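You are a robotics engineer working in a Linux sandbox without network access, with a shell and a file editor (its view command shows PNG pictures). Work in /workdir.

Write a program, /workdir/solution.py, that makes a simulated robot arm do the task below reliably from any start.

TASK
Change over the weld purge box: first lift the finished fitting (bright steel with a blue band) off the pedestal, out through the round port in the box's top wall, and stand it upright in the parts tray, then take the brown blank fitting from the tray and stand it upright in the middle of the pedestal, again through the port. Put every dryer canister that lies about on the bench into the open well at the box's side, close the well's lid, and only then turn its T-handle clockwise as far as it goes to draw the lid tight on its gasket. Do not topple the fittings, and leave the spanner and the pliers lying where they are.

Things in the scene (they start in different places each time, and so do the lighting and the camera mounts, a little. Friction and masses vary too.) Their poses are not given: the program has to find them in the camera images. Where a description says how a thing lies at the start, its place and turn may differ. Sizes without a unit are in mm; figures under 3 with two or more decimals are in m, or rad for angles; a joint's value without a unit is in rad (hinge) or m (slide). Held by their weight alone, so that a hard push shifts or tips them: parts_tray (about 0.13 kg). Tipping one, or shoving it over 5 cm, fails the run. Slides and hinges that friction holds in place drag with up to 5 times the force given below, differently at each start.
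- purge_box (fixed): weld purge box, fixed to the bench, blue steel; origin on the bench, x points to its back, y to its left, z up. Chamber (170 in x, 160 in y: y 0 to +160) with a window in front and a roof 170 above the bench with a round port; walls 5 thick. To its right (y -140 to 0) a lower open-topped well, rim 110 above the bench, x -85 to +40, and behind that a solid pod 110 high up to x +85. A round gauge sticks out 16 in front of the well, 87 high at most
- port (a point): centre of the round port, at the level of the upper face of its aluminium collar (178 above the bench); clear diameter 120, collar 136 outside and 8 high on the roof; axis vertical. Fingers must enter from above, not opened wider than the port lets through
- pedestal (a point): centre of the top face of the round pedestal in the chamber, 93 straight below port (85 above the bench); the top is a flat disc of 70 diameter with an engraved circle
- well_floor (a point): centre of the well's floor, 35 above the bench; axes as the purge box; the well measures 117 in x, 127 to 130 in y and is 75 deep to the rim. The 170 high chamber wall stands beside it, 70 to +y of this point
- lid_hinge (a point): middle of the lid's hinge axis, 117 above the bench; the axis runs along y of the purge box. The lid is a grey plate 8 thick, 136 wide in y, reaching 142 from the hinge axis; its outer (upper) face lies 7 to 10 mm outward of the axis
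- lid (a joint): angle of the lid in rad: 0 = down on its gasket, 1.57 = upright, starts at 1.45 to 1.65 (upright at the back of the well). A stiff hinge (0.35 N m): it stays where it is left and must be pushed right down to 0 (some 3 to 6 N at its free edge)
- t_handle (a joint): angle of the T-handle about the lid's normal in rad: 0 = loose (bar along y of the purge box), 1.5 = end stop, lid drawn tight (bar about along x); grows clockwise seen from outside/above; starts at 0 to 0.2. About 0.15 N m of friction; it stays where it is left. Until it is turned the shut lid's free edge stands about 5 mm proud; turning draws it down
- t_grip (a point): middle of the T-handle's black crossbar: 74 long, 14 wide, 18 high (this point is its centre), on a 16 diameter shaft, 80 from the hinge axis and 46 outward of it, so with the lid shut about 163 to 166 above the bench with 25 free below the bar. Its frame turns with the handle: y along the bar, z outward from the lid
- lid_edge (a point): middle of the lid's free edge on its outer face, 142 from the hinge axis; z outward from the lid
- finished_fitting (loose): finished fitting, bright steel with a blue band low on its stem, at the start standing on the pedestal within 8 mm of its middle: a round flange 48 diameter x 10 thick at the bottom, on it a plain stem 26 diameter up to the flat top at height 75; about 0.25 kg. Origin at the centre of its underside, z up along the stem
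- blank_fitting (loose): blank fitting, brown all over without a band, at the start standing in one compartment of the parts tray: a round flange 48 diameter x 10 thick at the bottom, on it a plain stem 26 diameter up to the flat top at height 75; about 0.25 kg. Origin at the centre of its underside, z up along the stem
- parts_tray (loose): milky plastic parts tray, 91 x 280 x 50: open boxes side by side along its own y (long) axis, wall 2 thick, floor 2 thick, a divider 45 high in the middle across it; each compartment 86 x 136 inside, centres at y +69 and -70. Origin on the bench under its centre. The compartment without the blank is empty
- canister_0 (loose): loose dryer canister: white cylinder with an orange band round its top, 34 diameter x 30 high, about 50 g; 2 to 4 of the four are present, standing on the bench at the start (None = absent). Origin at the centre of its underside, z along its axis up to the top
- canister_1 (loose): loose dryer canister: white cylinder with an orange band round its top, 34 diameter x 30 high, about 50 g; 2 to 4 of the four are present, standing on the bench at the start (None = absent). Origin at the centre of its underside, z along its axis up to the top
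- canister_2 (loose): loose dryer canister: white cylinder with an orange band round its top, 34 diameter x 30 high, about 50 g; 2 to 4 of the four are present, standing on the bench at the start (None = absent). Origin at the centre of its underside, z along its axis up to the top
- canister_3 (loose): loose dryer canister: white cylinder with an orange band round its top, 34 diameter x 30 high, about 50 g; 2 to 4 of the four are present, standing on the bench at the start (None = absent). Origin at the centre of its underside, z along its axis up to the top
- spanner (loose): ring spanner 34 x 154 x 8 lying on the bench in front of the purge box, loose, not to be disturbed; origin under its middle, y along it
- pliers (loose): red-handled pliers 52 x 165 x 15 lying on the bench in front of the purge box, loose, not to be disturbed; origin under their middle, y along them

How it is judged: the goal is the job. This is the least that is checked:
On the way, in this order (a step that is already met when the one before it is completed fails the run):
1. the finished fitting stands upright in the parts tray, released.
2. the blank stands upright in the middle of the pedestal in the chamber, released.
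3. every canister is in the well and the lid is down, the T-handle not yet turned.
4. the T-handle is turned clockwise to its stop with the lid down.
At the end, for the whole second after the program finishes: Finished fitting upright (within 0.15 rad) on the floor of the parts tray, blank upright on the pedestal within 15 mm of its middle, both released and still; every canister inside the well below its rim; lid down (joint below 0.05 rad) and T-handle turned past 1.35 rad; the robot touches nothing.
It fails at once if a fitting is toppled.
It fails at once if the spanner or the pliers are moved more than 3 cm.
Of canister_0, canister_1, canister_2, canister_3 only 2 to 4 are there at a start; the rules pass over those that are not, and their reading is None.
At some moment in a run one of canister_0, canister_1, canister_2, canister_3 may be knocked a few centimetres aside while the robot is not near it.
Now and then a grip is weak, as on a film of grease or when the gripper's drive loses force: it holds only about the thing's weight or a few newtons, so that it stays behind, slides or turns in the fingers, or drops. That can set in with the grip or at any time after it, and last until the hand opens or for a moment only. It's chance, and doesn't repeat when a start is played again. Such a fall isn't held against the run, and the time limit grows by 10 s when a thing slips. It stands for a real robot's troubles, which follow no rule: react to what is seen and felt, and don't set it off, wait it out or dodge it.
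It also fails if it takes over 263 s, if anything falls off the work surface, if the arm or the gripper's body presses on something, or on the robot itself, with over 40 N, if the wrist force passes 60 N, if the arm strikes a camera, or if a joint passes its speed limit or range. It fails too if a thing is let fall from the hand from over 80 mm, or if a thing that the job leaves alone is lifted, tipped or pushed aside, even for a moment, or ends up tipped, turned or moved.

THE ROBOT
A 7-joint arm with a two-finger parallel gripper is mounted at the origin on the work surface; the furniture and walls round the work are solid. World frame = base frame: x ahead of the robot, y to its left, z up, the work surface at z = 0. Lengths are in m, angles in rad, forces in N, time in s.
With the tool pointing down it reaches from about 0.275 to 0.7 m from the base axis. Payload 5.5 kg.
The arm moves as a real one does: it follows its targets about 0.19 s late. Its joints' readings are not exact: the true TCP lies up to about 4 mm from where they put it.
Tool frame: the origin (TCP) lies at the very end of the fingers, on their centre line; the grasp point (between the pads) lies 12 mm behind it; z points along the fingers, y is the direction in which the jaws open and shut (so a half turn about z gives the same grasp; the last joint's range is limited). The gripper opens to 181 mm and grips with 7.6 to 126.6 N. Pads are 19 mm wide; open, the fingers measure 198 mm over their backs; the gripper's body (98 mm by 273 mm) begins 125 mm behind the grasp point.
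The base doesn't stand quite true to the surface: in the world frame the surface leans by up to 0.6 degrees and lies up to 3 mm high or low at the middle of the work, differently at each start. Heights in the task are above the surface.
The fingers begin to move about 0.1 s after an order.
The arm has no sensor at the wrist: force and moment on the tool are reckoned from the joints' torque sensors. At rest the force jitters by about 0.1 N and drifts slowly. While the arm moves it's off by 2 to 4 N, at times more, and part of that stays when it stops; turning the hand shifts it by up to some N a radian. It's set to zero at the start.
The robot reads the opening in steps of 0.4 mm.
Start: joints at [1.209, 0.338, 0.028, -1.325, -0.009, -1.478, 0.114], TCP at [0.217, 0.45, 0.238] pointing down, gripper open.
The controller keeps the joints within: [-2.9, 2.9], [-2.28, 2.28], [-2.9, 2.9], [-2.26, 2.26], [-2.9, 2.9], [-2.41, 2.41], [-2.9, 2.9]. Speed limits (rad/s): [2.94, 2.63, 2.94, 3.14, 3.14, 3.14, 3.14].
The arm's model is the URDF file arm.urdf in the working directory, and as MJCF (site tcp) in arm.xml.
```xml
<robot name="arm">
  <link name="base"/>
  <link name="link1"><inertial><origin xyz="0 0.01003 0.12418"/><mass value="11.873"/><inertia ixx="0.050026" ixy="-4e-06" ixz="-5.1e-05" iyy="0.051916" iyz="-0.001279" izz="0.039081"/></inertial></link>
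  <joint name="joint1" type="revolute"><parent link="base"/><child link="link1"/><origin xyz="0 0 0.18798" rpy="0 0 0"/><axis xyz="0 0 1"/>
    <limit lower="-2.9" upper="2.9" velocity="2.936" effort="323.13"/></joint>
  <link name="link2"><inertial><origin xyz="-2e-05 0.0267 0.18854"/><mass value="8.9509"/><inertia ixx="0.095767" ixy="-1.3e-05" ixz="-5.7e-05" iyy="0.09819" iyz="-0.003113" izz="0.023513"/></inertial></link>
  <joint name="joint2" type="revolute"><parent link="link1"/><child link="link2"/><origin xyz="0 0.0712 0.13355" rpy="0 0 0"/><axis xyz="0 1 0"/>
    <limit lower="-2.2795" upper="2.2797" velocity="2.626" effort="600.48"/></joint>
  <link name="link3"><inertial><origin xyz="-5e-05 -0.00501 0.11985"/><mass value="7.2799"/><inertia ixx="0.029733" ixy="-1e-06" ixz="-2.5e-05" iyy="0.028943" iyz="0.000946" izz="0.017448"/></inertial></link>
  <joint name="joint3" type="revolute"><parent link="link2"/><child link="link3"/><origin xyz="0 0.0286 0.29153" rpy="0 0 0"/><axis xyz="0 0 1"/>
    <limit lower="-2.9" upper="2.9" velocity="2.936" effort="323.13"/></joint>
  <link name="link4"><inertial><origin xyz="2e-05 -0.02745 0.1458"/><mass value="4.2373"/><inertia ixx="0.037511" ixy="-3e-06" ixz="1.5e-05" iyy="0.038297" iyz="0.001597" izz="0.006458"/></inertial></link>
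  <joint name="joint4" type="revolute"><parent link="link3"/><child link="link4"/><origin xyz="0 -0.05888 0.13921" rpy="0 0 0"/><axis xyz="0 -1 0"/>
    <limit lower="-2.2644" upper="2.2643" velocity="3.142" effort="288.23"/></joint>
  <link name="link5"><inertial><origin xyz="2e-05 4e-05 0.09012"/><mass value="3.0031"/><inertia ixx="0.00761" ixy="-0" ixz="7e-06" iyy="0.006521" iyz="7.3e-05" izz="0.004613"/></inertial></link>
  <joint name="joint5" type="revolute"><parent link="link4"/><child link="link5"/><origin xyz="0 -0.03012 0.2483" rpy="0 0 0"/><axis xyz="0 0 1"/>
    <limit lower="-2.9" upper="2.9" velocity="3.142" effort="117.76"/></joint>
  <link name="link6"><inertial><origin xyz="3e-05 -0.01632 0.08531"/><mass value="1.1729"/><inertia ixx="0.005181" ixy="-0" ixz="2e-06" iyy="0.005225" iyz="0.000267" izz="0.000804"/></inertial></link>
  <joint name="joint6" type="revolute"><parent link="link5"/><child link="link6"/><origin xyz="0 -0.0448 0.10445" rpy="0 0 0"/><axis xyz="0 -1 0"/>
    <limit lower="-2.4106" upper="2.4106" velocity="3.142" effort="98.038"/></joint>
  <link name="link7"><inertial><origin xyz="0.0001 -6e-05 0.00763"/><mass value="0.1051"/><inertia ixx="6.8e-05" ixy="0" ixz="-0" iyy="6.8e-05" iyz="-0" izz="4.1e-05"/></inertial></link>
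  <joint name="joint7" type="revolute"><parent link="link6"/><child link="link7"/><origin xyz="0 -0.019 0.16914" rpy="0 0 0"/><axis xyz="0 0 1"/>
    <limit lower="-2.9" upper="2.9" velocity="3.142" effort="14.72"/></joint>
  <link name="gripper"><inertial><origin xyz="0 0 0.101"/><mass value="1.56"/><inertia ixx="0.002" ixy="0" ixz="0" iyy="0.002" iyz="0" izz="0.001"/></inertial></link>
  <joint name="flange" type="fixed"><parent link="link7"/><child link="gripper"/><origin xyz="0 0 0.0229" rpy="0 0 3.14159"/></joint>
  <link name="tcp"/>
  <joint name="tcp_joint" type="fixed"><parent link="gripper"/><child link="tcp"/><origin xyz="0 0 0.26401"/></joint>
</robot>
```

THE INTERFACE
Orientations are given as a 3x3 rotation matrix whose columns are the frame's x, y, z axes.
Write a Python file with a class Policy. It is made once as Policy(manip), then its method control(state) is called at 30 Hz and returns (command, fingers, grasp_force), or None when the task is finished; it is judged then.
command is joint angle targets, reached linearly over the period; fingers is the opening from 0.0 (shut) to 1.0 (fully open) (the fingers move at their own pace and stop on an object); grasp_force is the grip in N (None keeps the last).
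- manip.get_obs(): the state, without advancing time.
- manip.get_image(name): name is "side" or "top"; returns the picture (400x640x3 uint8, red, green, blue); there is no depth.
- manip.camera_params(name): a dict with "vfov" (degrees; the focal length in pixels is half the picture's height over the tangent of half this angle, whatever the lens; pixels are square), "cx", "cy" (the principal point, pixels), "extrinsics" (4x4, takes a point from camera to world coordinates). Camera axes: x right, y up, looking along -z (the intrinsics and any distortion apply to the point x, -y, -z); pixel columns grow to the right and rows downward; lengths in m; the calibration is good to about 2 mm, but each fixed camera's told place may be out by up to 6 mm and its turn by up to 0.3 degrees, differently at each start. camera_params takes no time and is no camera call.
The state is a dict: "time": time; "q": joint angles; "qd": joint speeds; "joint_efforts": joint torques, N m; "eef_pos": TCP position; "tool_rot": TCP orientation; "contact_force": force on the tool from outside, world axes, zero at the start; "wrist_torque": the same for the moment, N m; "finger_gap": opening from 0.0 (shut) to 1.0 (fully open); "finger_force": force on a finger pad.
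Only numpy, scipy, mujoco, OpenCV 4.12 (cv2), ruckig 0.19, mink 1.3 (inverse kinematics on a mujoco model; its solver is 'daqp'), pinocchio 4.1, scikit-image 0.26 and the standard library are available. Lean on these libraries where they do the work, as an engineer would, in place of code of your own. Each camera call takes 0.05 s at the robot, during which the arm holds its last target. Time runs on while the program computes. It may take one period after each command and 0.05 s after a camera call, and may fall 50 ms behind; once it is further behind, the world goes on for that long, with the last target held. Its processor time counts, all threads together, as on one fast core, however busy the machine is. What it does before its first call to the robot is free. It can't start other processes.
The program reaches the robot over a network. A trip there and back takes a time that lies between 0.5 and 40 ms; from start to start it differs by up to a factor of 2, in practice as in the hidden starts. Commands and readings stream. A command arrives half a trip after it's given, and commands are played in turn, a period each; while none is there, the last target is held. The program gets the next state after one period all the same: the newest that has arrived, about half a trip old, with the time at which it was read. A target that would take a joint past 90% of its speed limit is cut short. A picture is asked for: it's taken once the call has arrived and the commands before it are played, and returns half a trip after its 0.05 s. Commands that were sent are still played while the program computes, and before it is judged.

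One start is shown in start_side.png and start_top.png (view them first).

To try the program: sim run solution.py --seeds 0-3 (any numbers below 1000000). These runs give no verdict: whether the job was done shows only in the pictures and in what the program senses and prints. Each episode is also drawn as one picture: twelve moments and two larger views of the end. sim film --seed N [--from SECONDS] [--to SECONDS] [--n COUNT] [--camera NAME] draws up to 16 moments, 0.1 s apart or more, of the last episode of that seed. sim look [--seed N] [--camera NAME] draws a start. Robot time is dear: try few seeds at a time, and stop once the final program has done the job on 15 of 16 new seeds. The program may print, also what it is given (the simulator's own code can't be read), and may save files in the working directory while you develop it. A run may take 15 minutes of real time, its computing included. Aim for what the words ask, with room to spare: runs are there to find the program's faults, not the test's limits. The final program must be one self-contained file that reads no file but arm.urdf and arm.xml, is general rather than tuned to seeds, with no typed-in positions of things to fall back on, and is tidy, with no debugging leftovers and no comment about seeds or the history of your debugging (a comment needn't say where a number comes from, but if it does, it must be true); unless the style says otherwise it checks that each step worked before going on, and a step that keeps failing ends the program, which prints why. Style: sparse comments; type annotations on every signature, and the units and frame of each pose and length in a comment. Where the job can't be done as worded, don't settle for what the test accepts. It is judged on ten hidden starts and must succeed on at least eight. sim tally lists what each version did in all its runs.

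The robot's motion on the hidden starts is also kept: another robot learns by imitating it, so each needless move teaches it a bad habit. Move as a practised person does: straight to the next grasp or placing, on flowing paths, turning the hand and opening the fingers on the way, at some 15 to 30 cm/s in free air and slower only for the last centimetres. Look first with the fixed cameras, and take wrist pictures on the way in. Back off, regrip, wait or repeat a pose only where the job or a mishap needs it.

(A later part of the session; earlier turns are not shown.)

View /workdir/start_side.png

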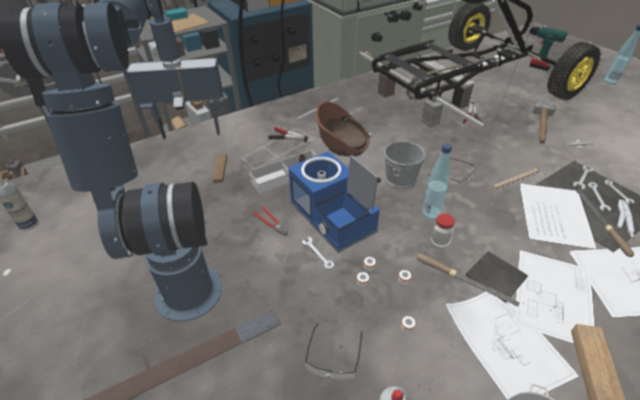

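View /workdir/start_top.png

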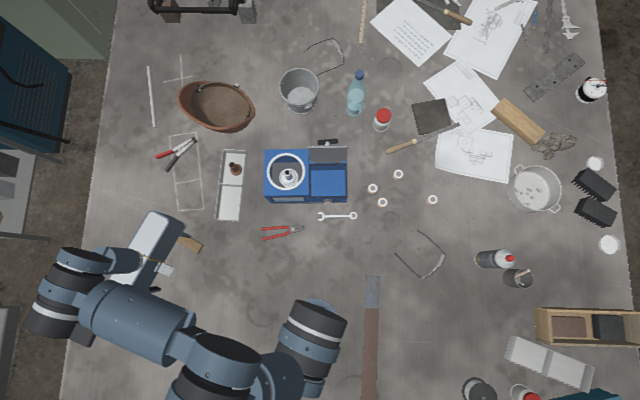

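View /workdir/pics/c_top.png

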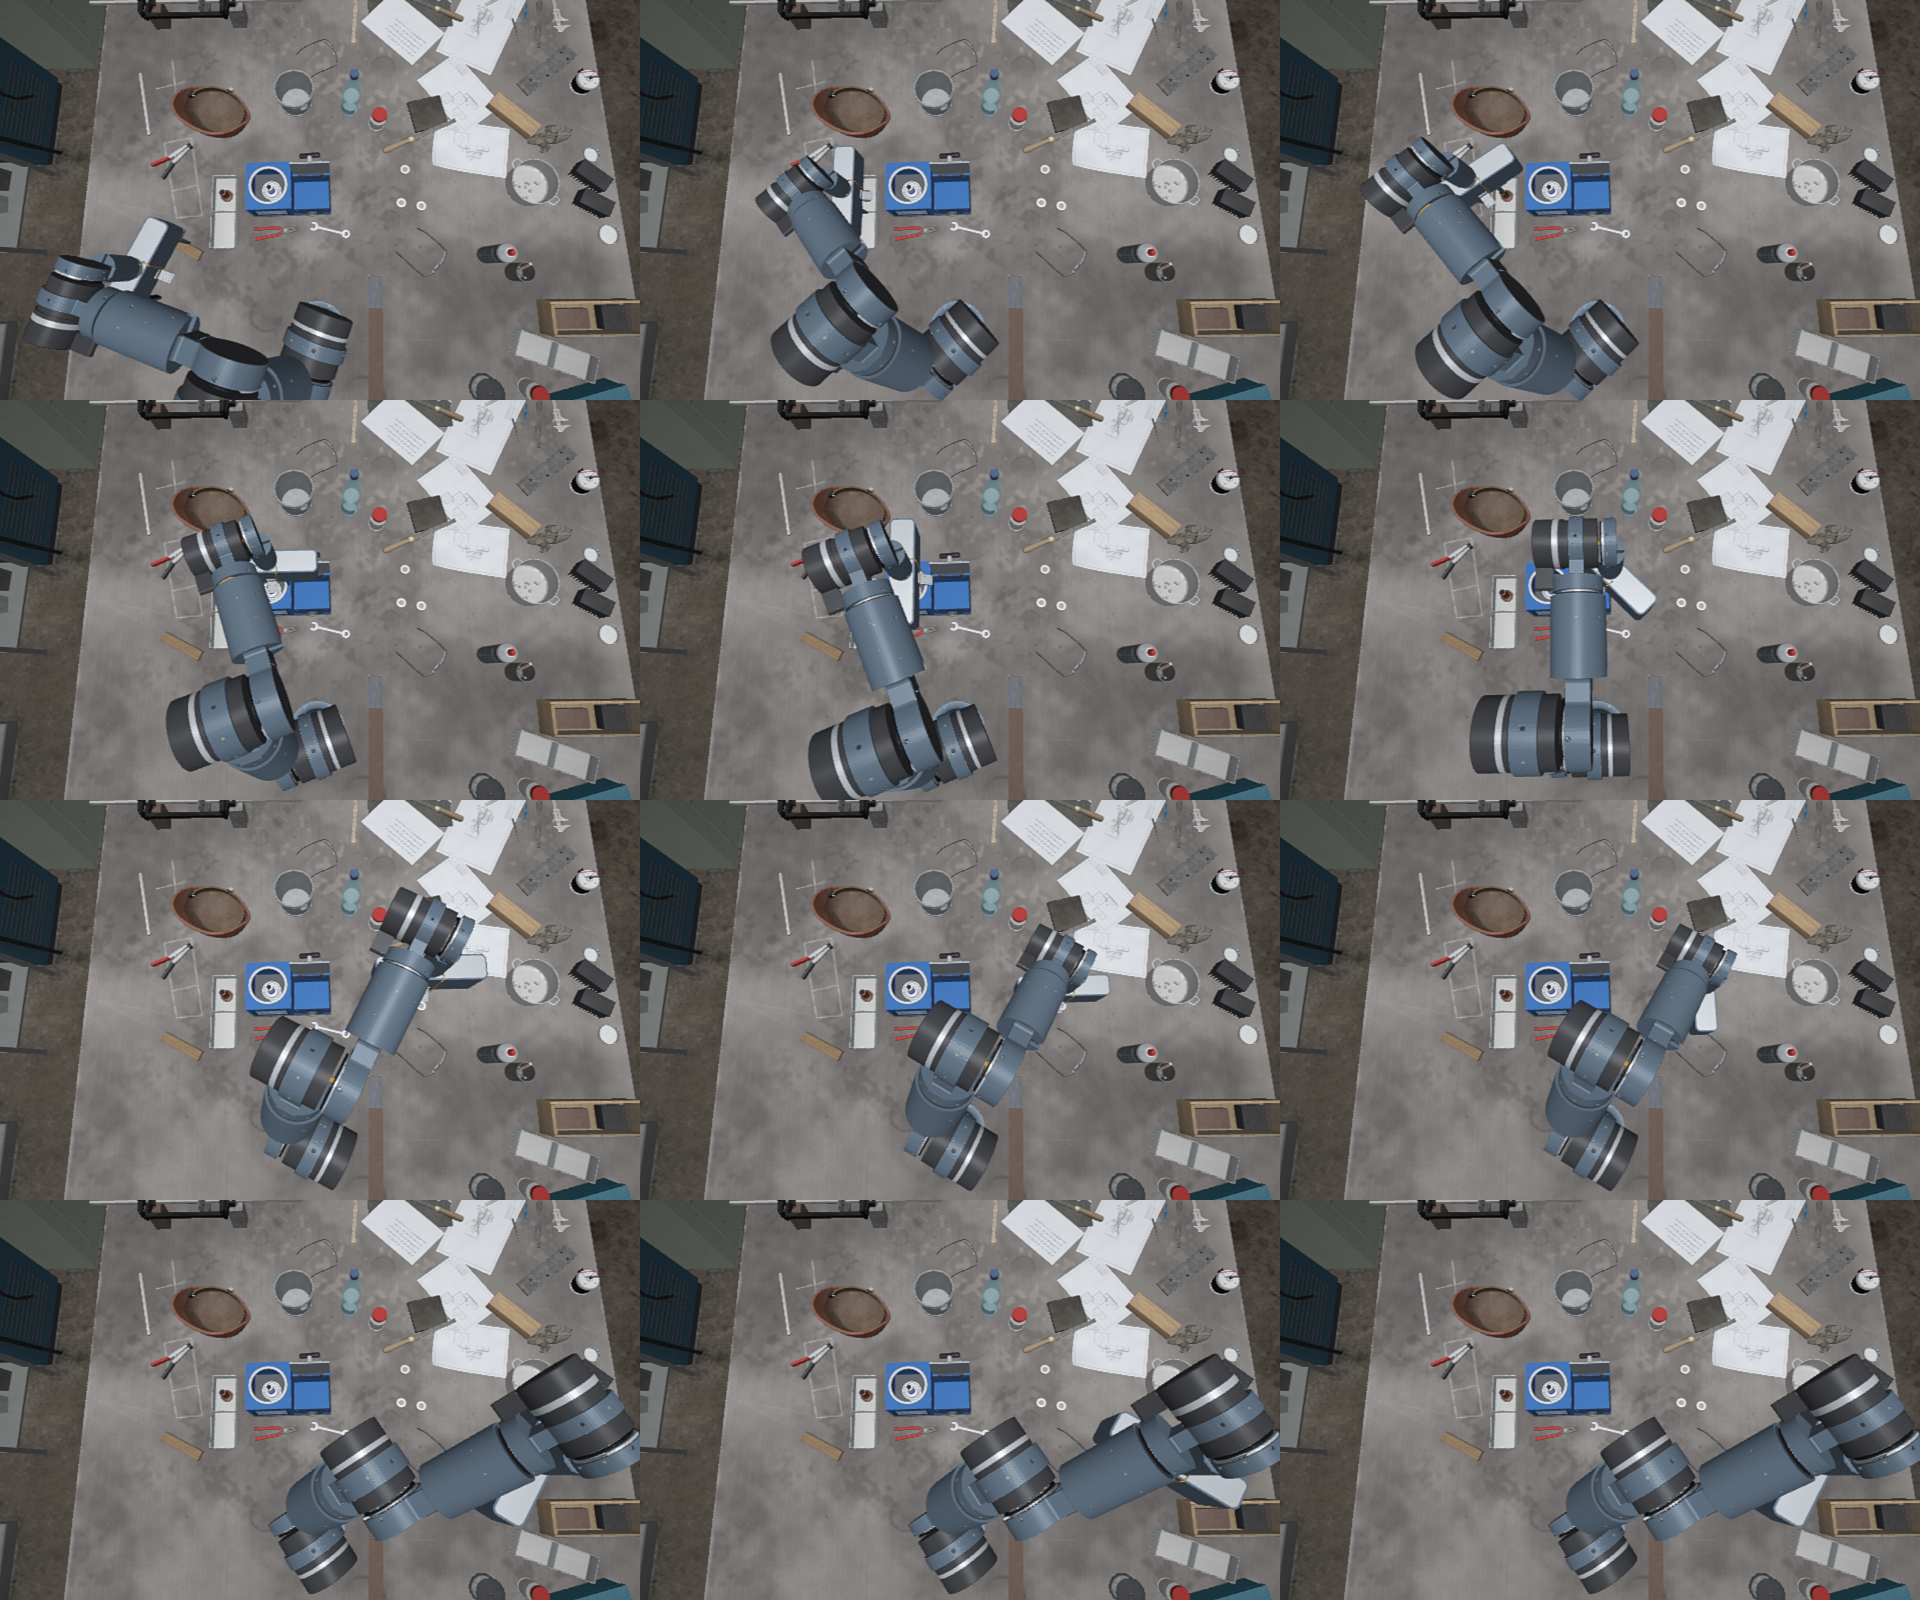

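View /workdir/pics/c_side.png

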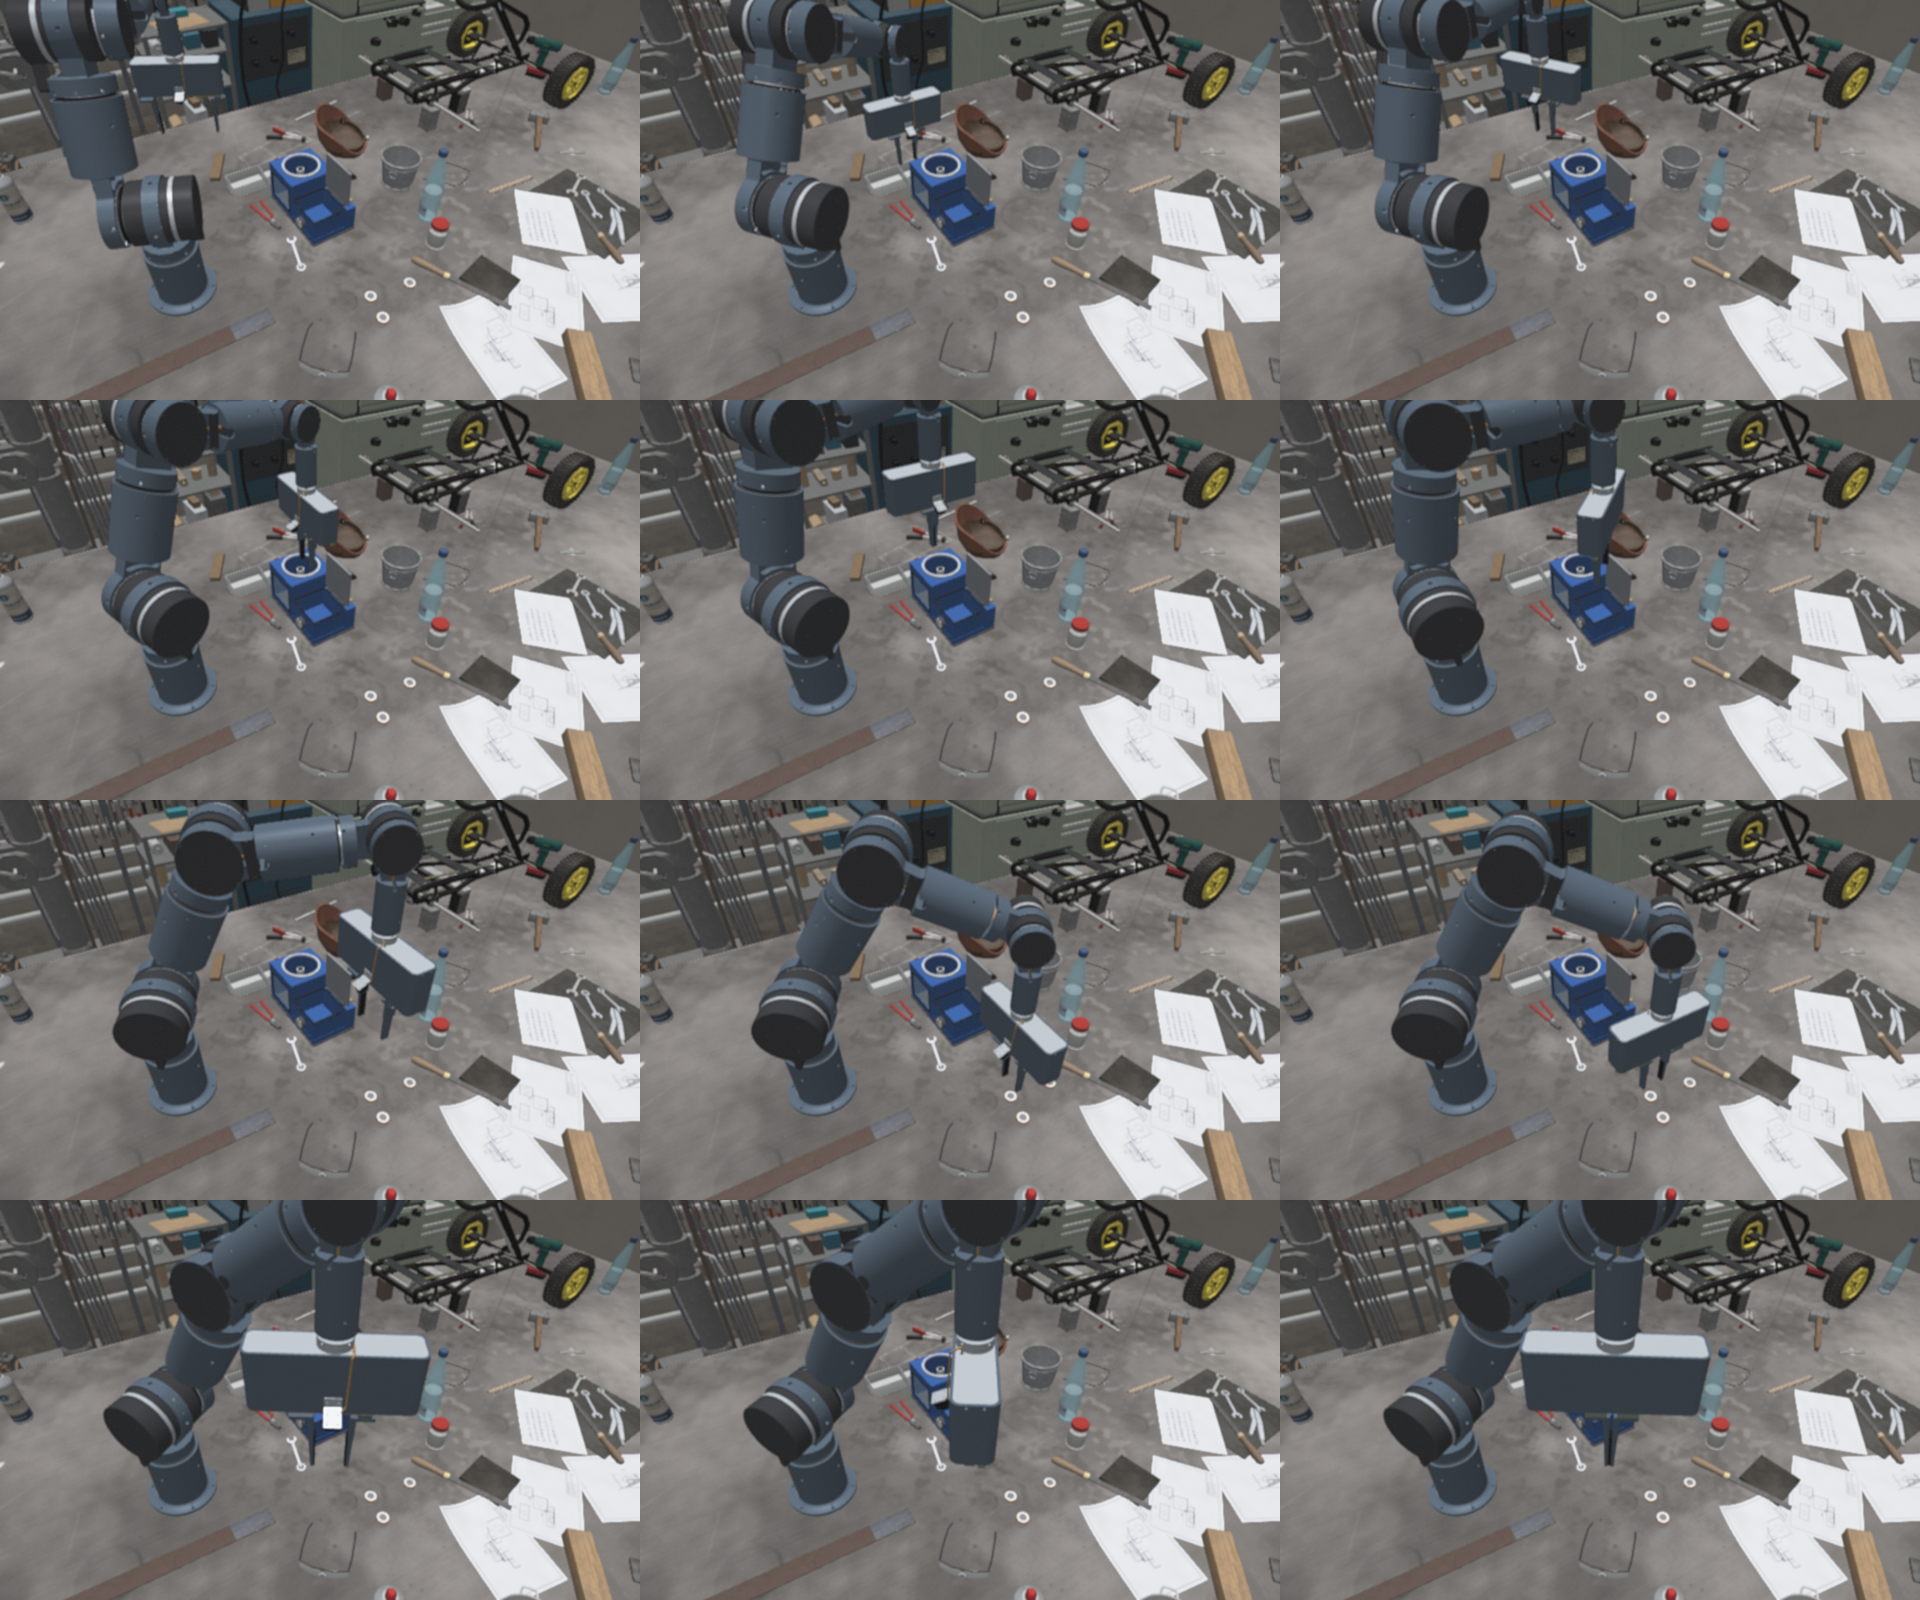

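```bash
cd /workdir; cat > dev/u.py <<'E'
import pickle,cv2,numpy as np
np.set_printoptions(precision=4,suppress=True,linewidth=200)
def proj(c,P):
    E=c['extrinsics'];f=200/np.tan(np.radians(c['vfov']/2));p=(P-E[:3,3])@E[:3,:3]
    return np.stack([c['cx']+f*p[...,0]/-p[...,2],c['cy']-f*p[...,1]/-p[...,2]],-1)
def rect(im,c,o,a,b,ra,rb,s=3):
    A,B=np.meshgrid(np.arange(ra[0],ra[1],1/s),np.arange(rb[0],rb[1],1/s))
    uv=proj(c,o+A[...,None]*a/1000+B[...,None]*b/1000).astype(np.float32)
    out=cv2.remap(im[:,:,::-1].copy(),uv[...,0],uv[...,1],cv2.INTER_CUBIC); out=(255*(out/255.)**0.7).astype(np.uint8); g=out.copy()
    for v in range(-300,301,20):
        x=int((v-ra[0])*s);y=int((v-rb[0])*s)
        cv2.line(g,(x,0),(x,9999),(0,255,255));cv2.line(g,(0,y),(9999,y),(0,255,255))
    out=cv2.addWeighted(out,.8,g,.2,0)
    for v in range(-300,301,20):
        x=int((v-ra[0])*s);y=int((v-rb[0])*s)
        cv2.putText(out,str(v),(x,10),0,.35,(0,0,255));cv2.putText(out,str(v),(0,y),0,.35,(0,0,255))
    return out
E
cd dev; python3 - <<'E'
from u import *
d=pickle.load(open('../data/calib.pkl','rb'));c=d['cams']
o=[]
for i,ax in((9,1),(11,1),(10,0),(6,0)):
    st,t,s=d['shots'][i];R=st['tool_rot']
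    o.append(rect(s,c['side'],st['eef_pos']+(R[:,1]*.053 if i==6 else 0),R[:,ax],R[:,2],(-150,150),(-280,20)))
cv2.imwrite('../pics/z.png',np.vstack([np.hstack(o[:2]),np.hstack(o[2:])]))
E
```

View /workdir/pics/z.png

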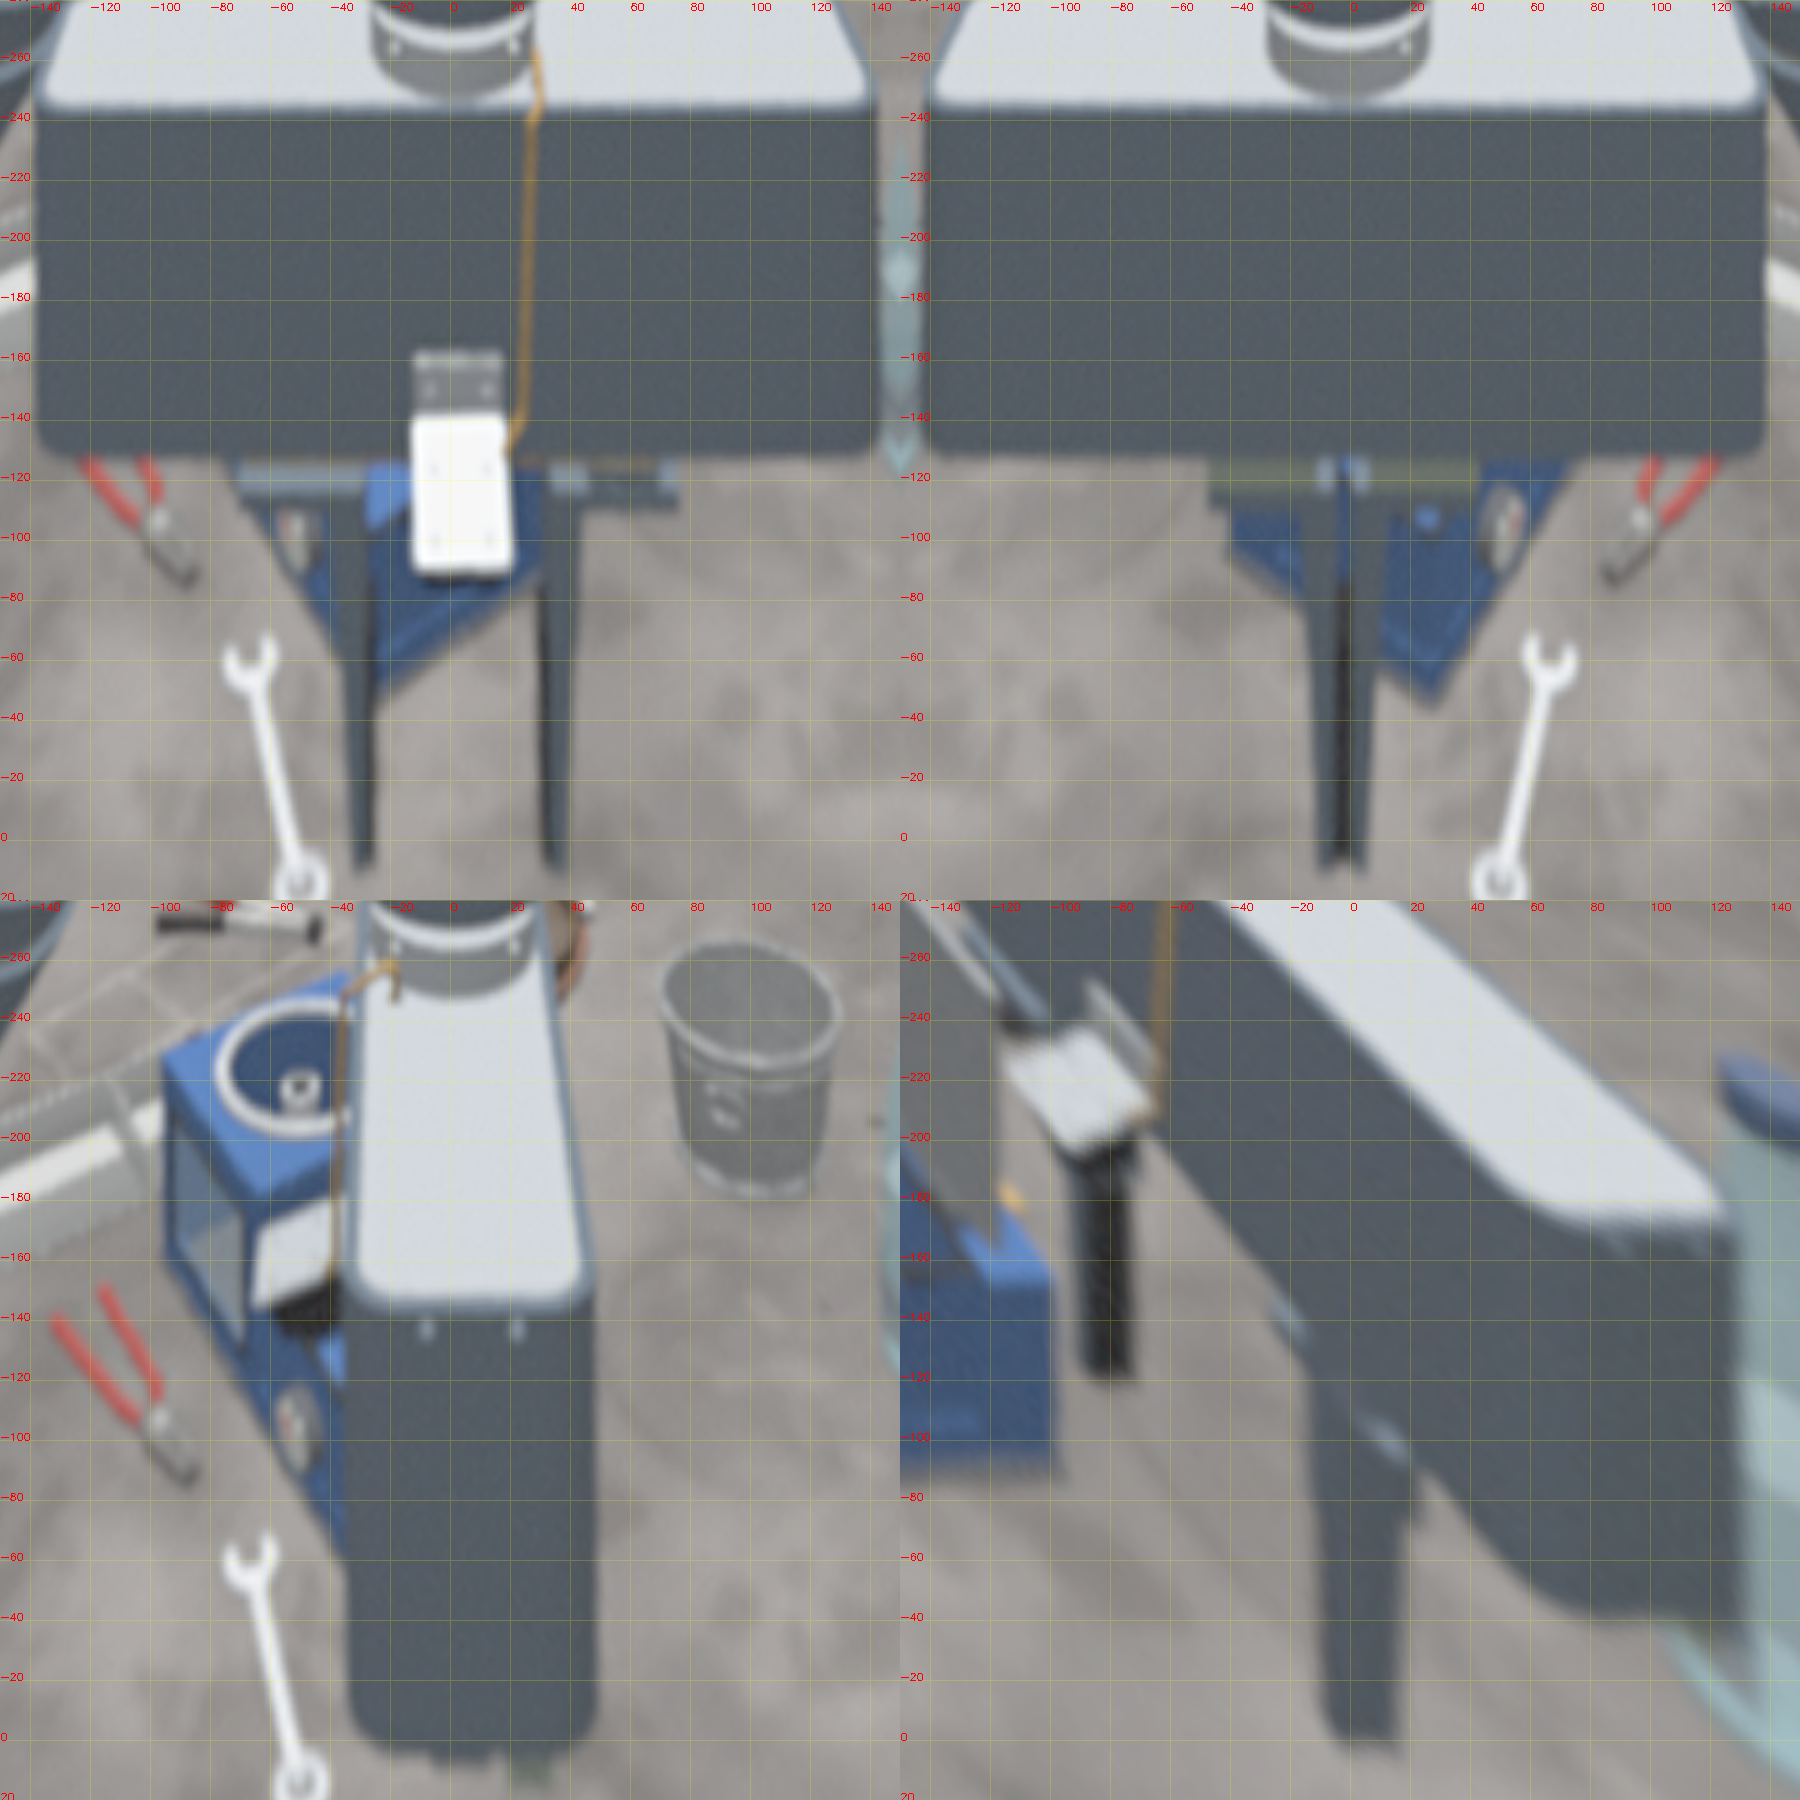

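```bash
cd /workdir/dev; cat > p0.py <<'E'
"""Weld purge box changeover.

Lengths are in m, angles in rad, forces in N and times in s. Poses are in the world (robot base)
frame unless a comment names another; a "height" is measured from the bench. Pixels are (column, row).
"""
from __future__ import annotations

from dataclasses import dataclass
from typing import Any, Callable, Generator, Sequence

import cv2
import mink
import mujoco
import numpy as np
from scipy.ndimage import gaussian_filter1d
from scipy.optimize import least_squares
from scipy.spatial.transform import Rotation

cv2.setNumThreads(1)
Array = np.ndarray
UP = np.array([0.0, 0.0, 1.0])
def turn(yaw: float) -> Array:
    c, s = np.cos(yaw), np.sin(yaw)
    return np.array([[c, -s, 0.0], [s, c, 0.0], [0.0, 0.0, 1.0]])
class Camera:
    def __init__(self, params):
        self.focal = 200 / np.tan(np.radians(params["vfov"]) / 2)
        self.centre = np.array([params["cx"], params["cy"]])
        self.told = np.array(params["extrinsics"])
        self.correct(np.zeros(6))
    def correct(self, error):
        self.pos = self.told[:3, 3] + error[:3]
        self.rot = cv2.Rodrigues(error[3:])[0] @ self.told[:3, :3]
    def project(self, points):
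        local = (points - self.pos) @ self.rot
        return self.centre + self.focal * local[..., :2] / local[..., 2:] * [-1, 1]
    def cast(self, pixels, z):
        flat = (pixels - self.centre) / self.focal * [1, -1]
        rays = flat @ self.rot[:, :2].T - self.rot[:, 2]
        return self.pos + rays * (z - self.pos[2]) / rays[..., 2:]
E
python3 - <<'E'
from u import *
from p0 import *
import sys
T=[];S=[];G=[];H=[]
for s in range(14):
    d=pickle.load(open(f'../data/s{s}.pkl','rb'))
    out=[]
    for n in('top','side'):
        im,cp=d[n];c=Camera(cp);f=im.astype(np.float32)
        X,Y=np.meshgrid(np.arange(.3,.7,.001),np.arange(-.2,.35,.001),indexing='ij')
        def plane(z):
            uv=c.project(np.stack([X,Y,X*0+z],-1)).astype(np.float32);return cv2.remap(f,uv,None,cv2.INTER_CUBIC)
        r=np.hypot(*np.mgrid[-75:76,-75:76]);t=((r>60)&(r<68))*1.-.5*((r>52)&(r<76)&~((r>60)&(r<68)))
        m=cv2.filter2D(plane(.178)[...,0],-1,t);i=np.unravel_index(m.argmax(),m.shape);p=np.array([X[i],Y[i],0])
        if n=='top':
            bl=f[...,2]-f[...,0];best=[]
            for a in np.arange(-.4,.4,.002):
                u=np.linspace(-.07,.07,30);sc=0
                for e,sg in((-.003,1),(.003,-1)):
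                    P=np.vstack([np.c_[u*0+.085+e,u],np.c_[u*0-.085-e,u],np.c_[u,u*0+.08+e]]);P=np.c_[P,np.full(90,.17)]@turn(a).T+p
                    sc+=sg*cv2.remap(bl,c.project(P)[None].astype(np.float32),None,cv2.INTER_CUBIC).sum()
                best.append((sc,a))
            a=max(best)[1];R=turn(a)
        o=p-R[:,1]*.08;out+=[o[:2],a]
        if s in(0,5,8):
            (T if n=='top' else G).append(rect(im,cp,o+UP*.112,R[:,1],R[:,0],(-170,30),(-110,110)))
            if n=='side':S.append(rect(im,cp,o-R[:,1]*.138,R[:,0],-UP,(-90,110),(-280,-60)))
    print(s,*out)
cv2.imwrite('../pics/z.png',np.vstack([np.hstack(T),np.hstack(G),np.hstack(S)]))
E
```

View /workdir/pics/z.png

```text
0 [ 0.5076 -0.0134] -0.11799999999999977 [ 0.4986 -0.0134] -0.11799999999999977
1 [0.5033 0.1254] 0.10400000000000043 [0.5073 0.1084] 0.10400000000000043
2 [0.5957 0.0654] -0.10399999999999976 [0.5947 0.0744] -0.10399999999999976
3 [0.5066 0.08  ] 0.02000000000000035 [0.5066 0.075 ] 0.02000000000000035
4 [0.6067 0.0954] -0.10399999999999976 [0.6077 0.0874] -0.10399999999999976
5 [ 0.6072 -0.0279] -0.05999999999999972 [ 0.6062 -0.0249] -0.05999999999999972
6 [ 0.5708 -0.016 ] -0.027999999999999692 [ 0.5808 -0.008 ] -0.027999999999999692
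7 [ 0.5569 -0.0008] -0.06399999999999972 [0.5559 0.0052] -0.06399999999999972
8 [0.5861 0.0942] 0.06400000000000039 [0.5861 0.0902] 0.06400000000000039
9 [0.5281 0.0692] 0.06400000000000039 [0.5131 0.0672] 0.06400000000000039
10 [0.5931 0.0523] -0.08599999999999974 [0.5921 0.0603] -0.08599999999999974
11 [0.4402 0.0965] -0.10999999999999976 [0.4492 0.1005] -0.10999999999999976
12 [0.4994 0.1573] -0.08199999999999974 [0.4944 0.1573] -0.08199999999999974
13 [ 0.5775 -0.0129] -0.05599999999999972 [ 0.5645 -0.0199] -0.05599999999999972
```

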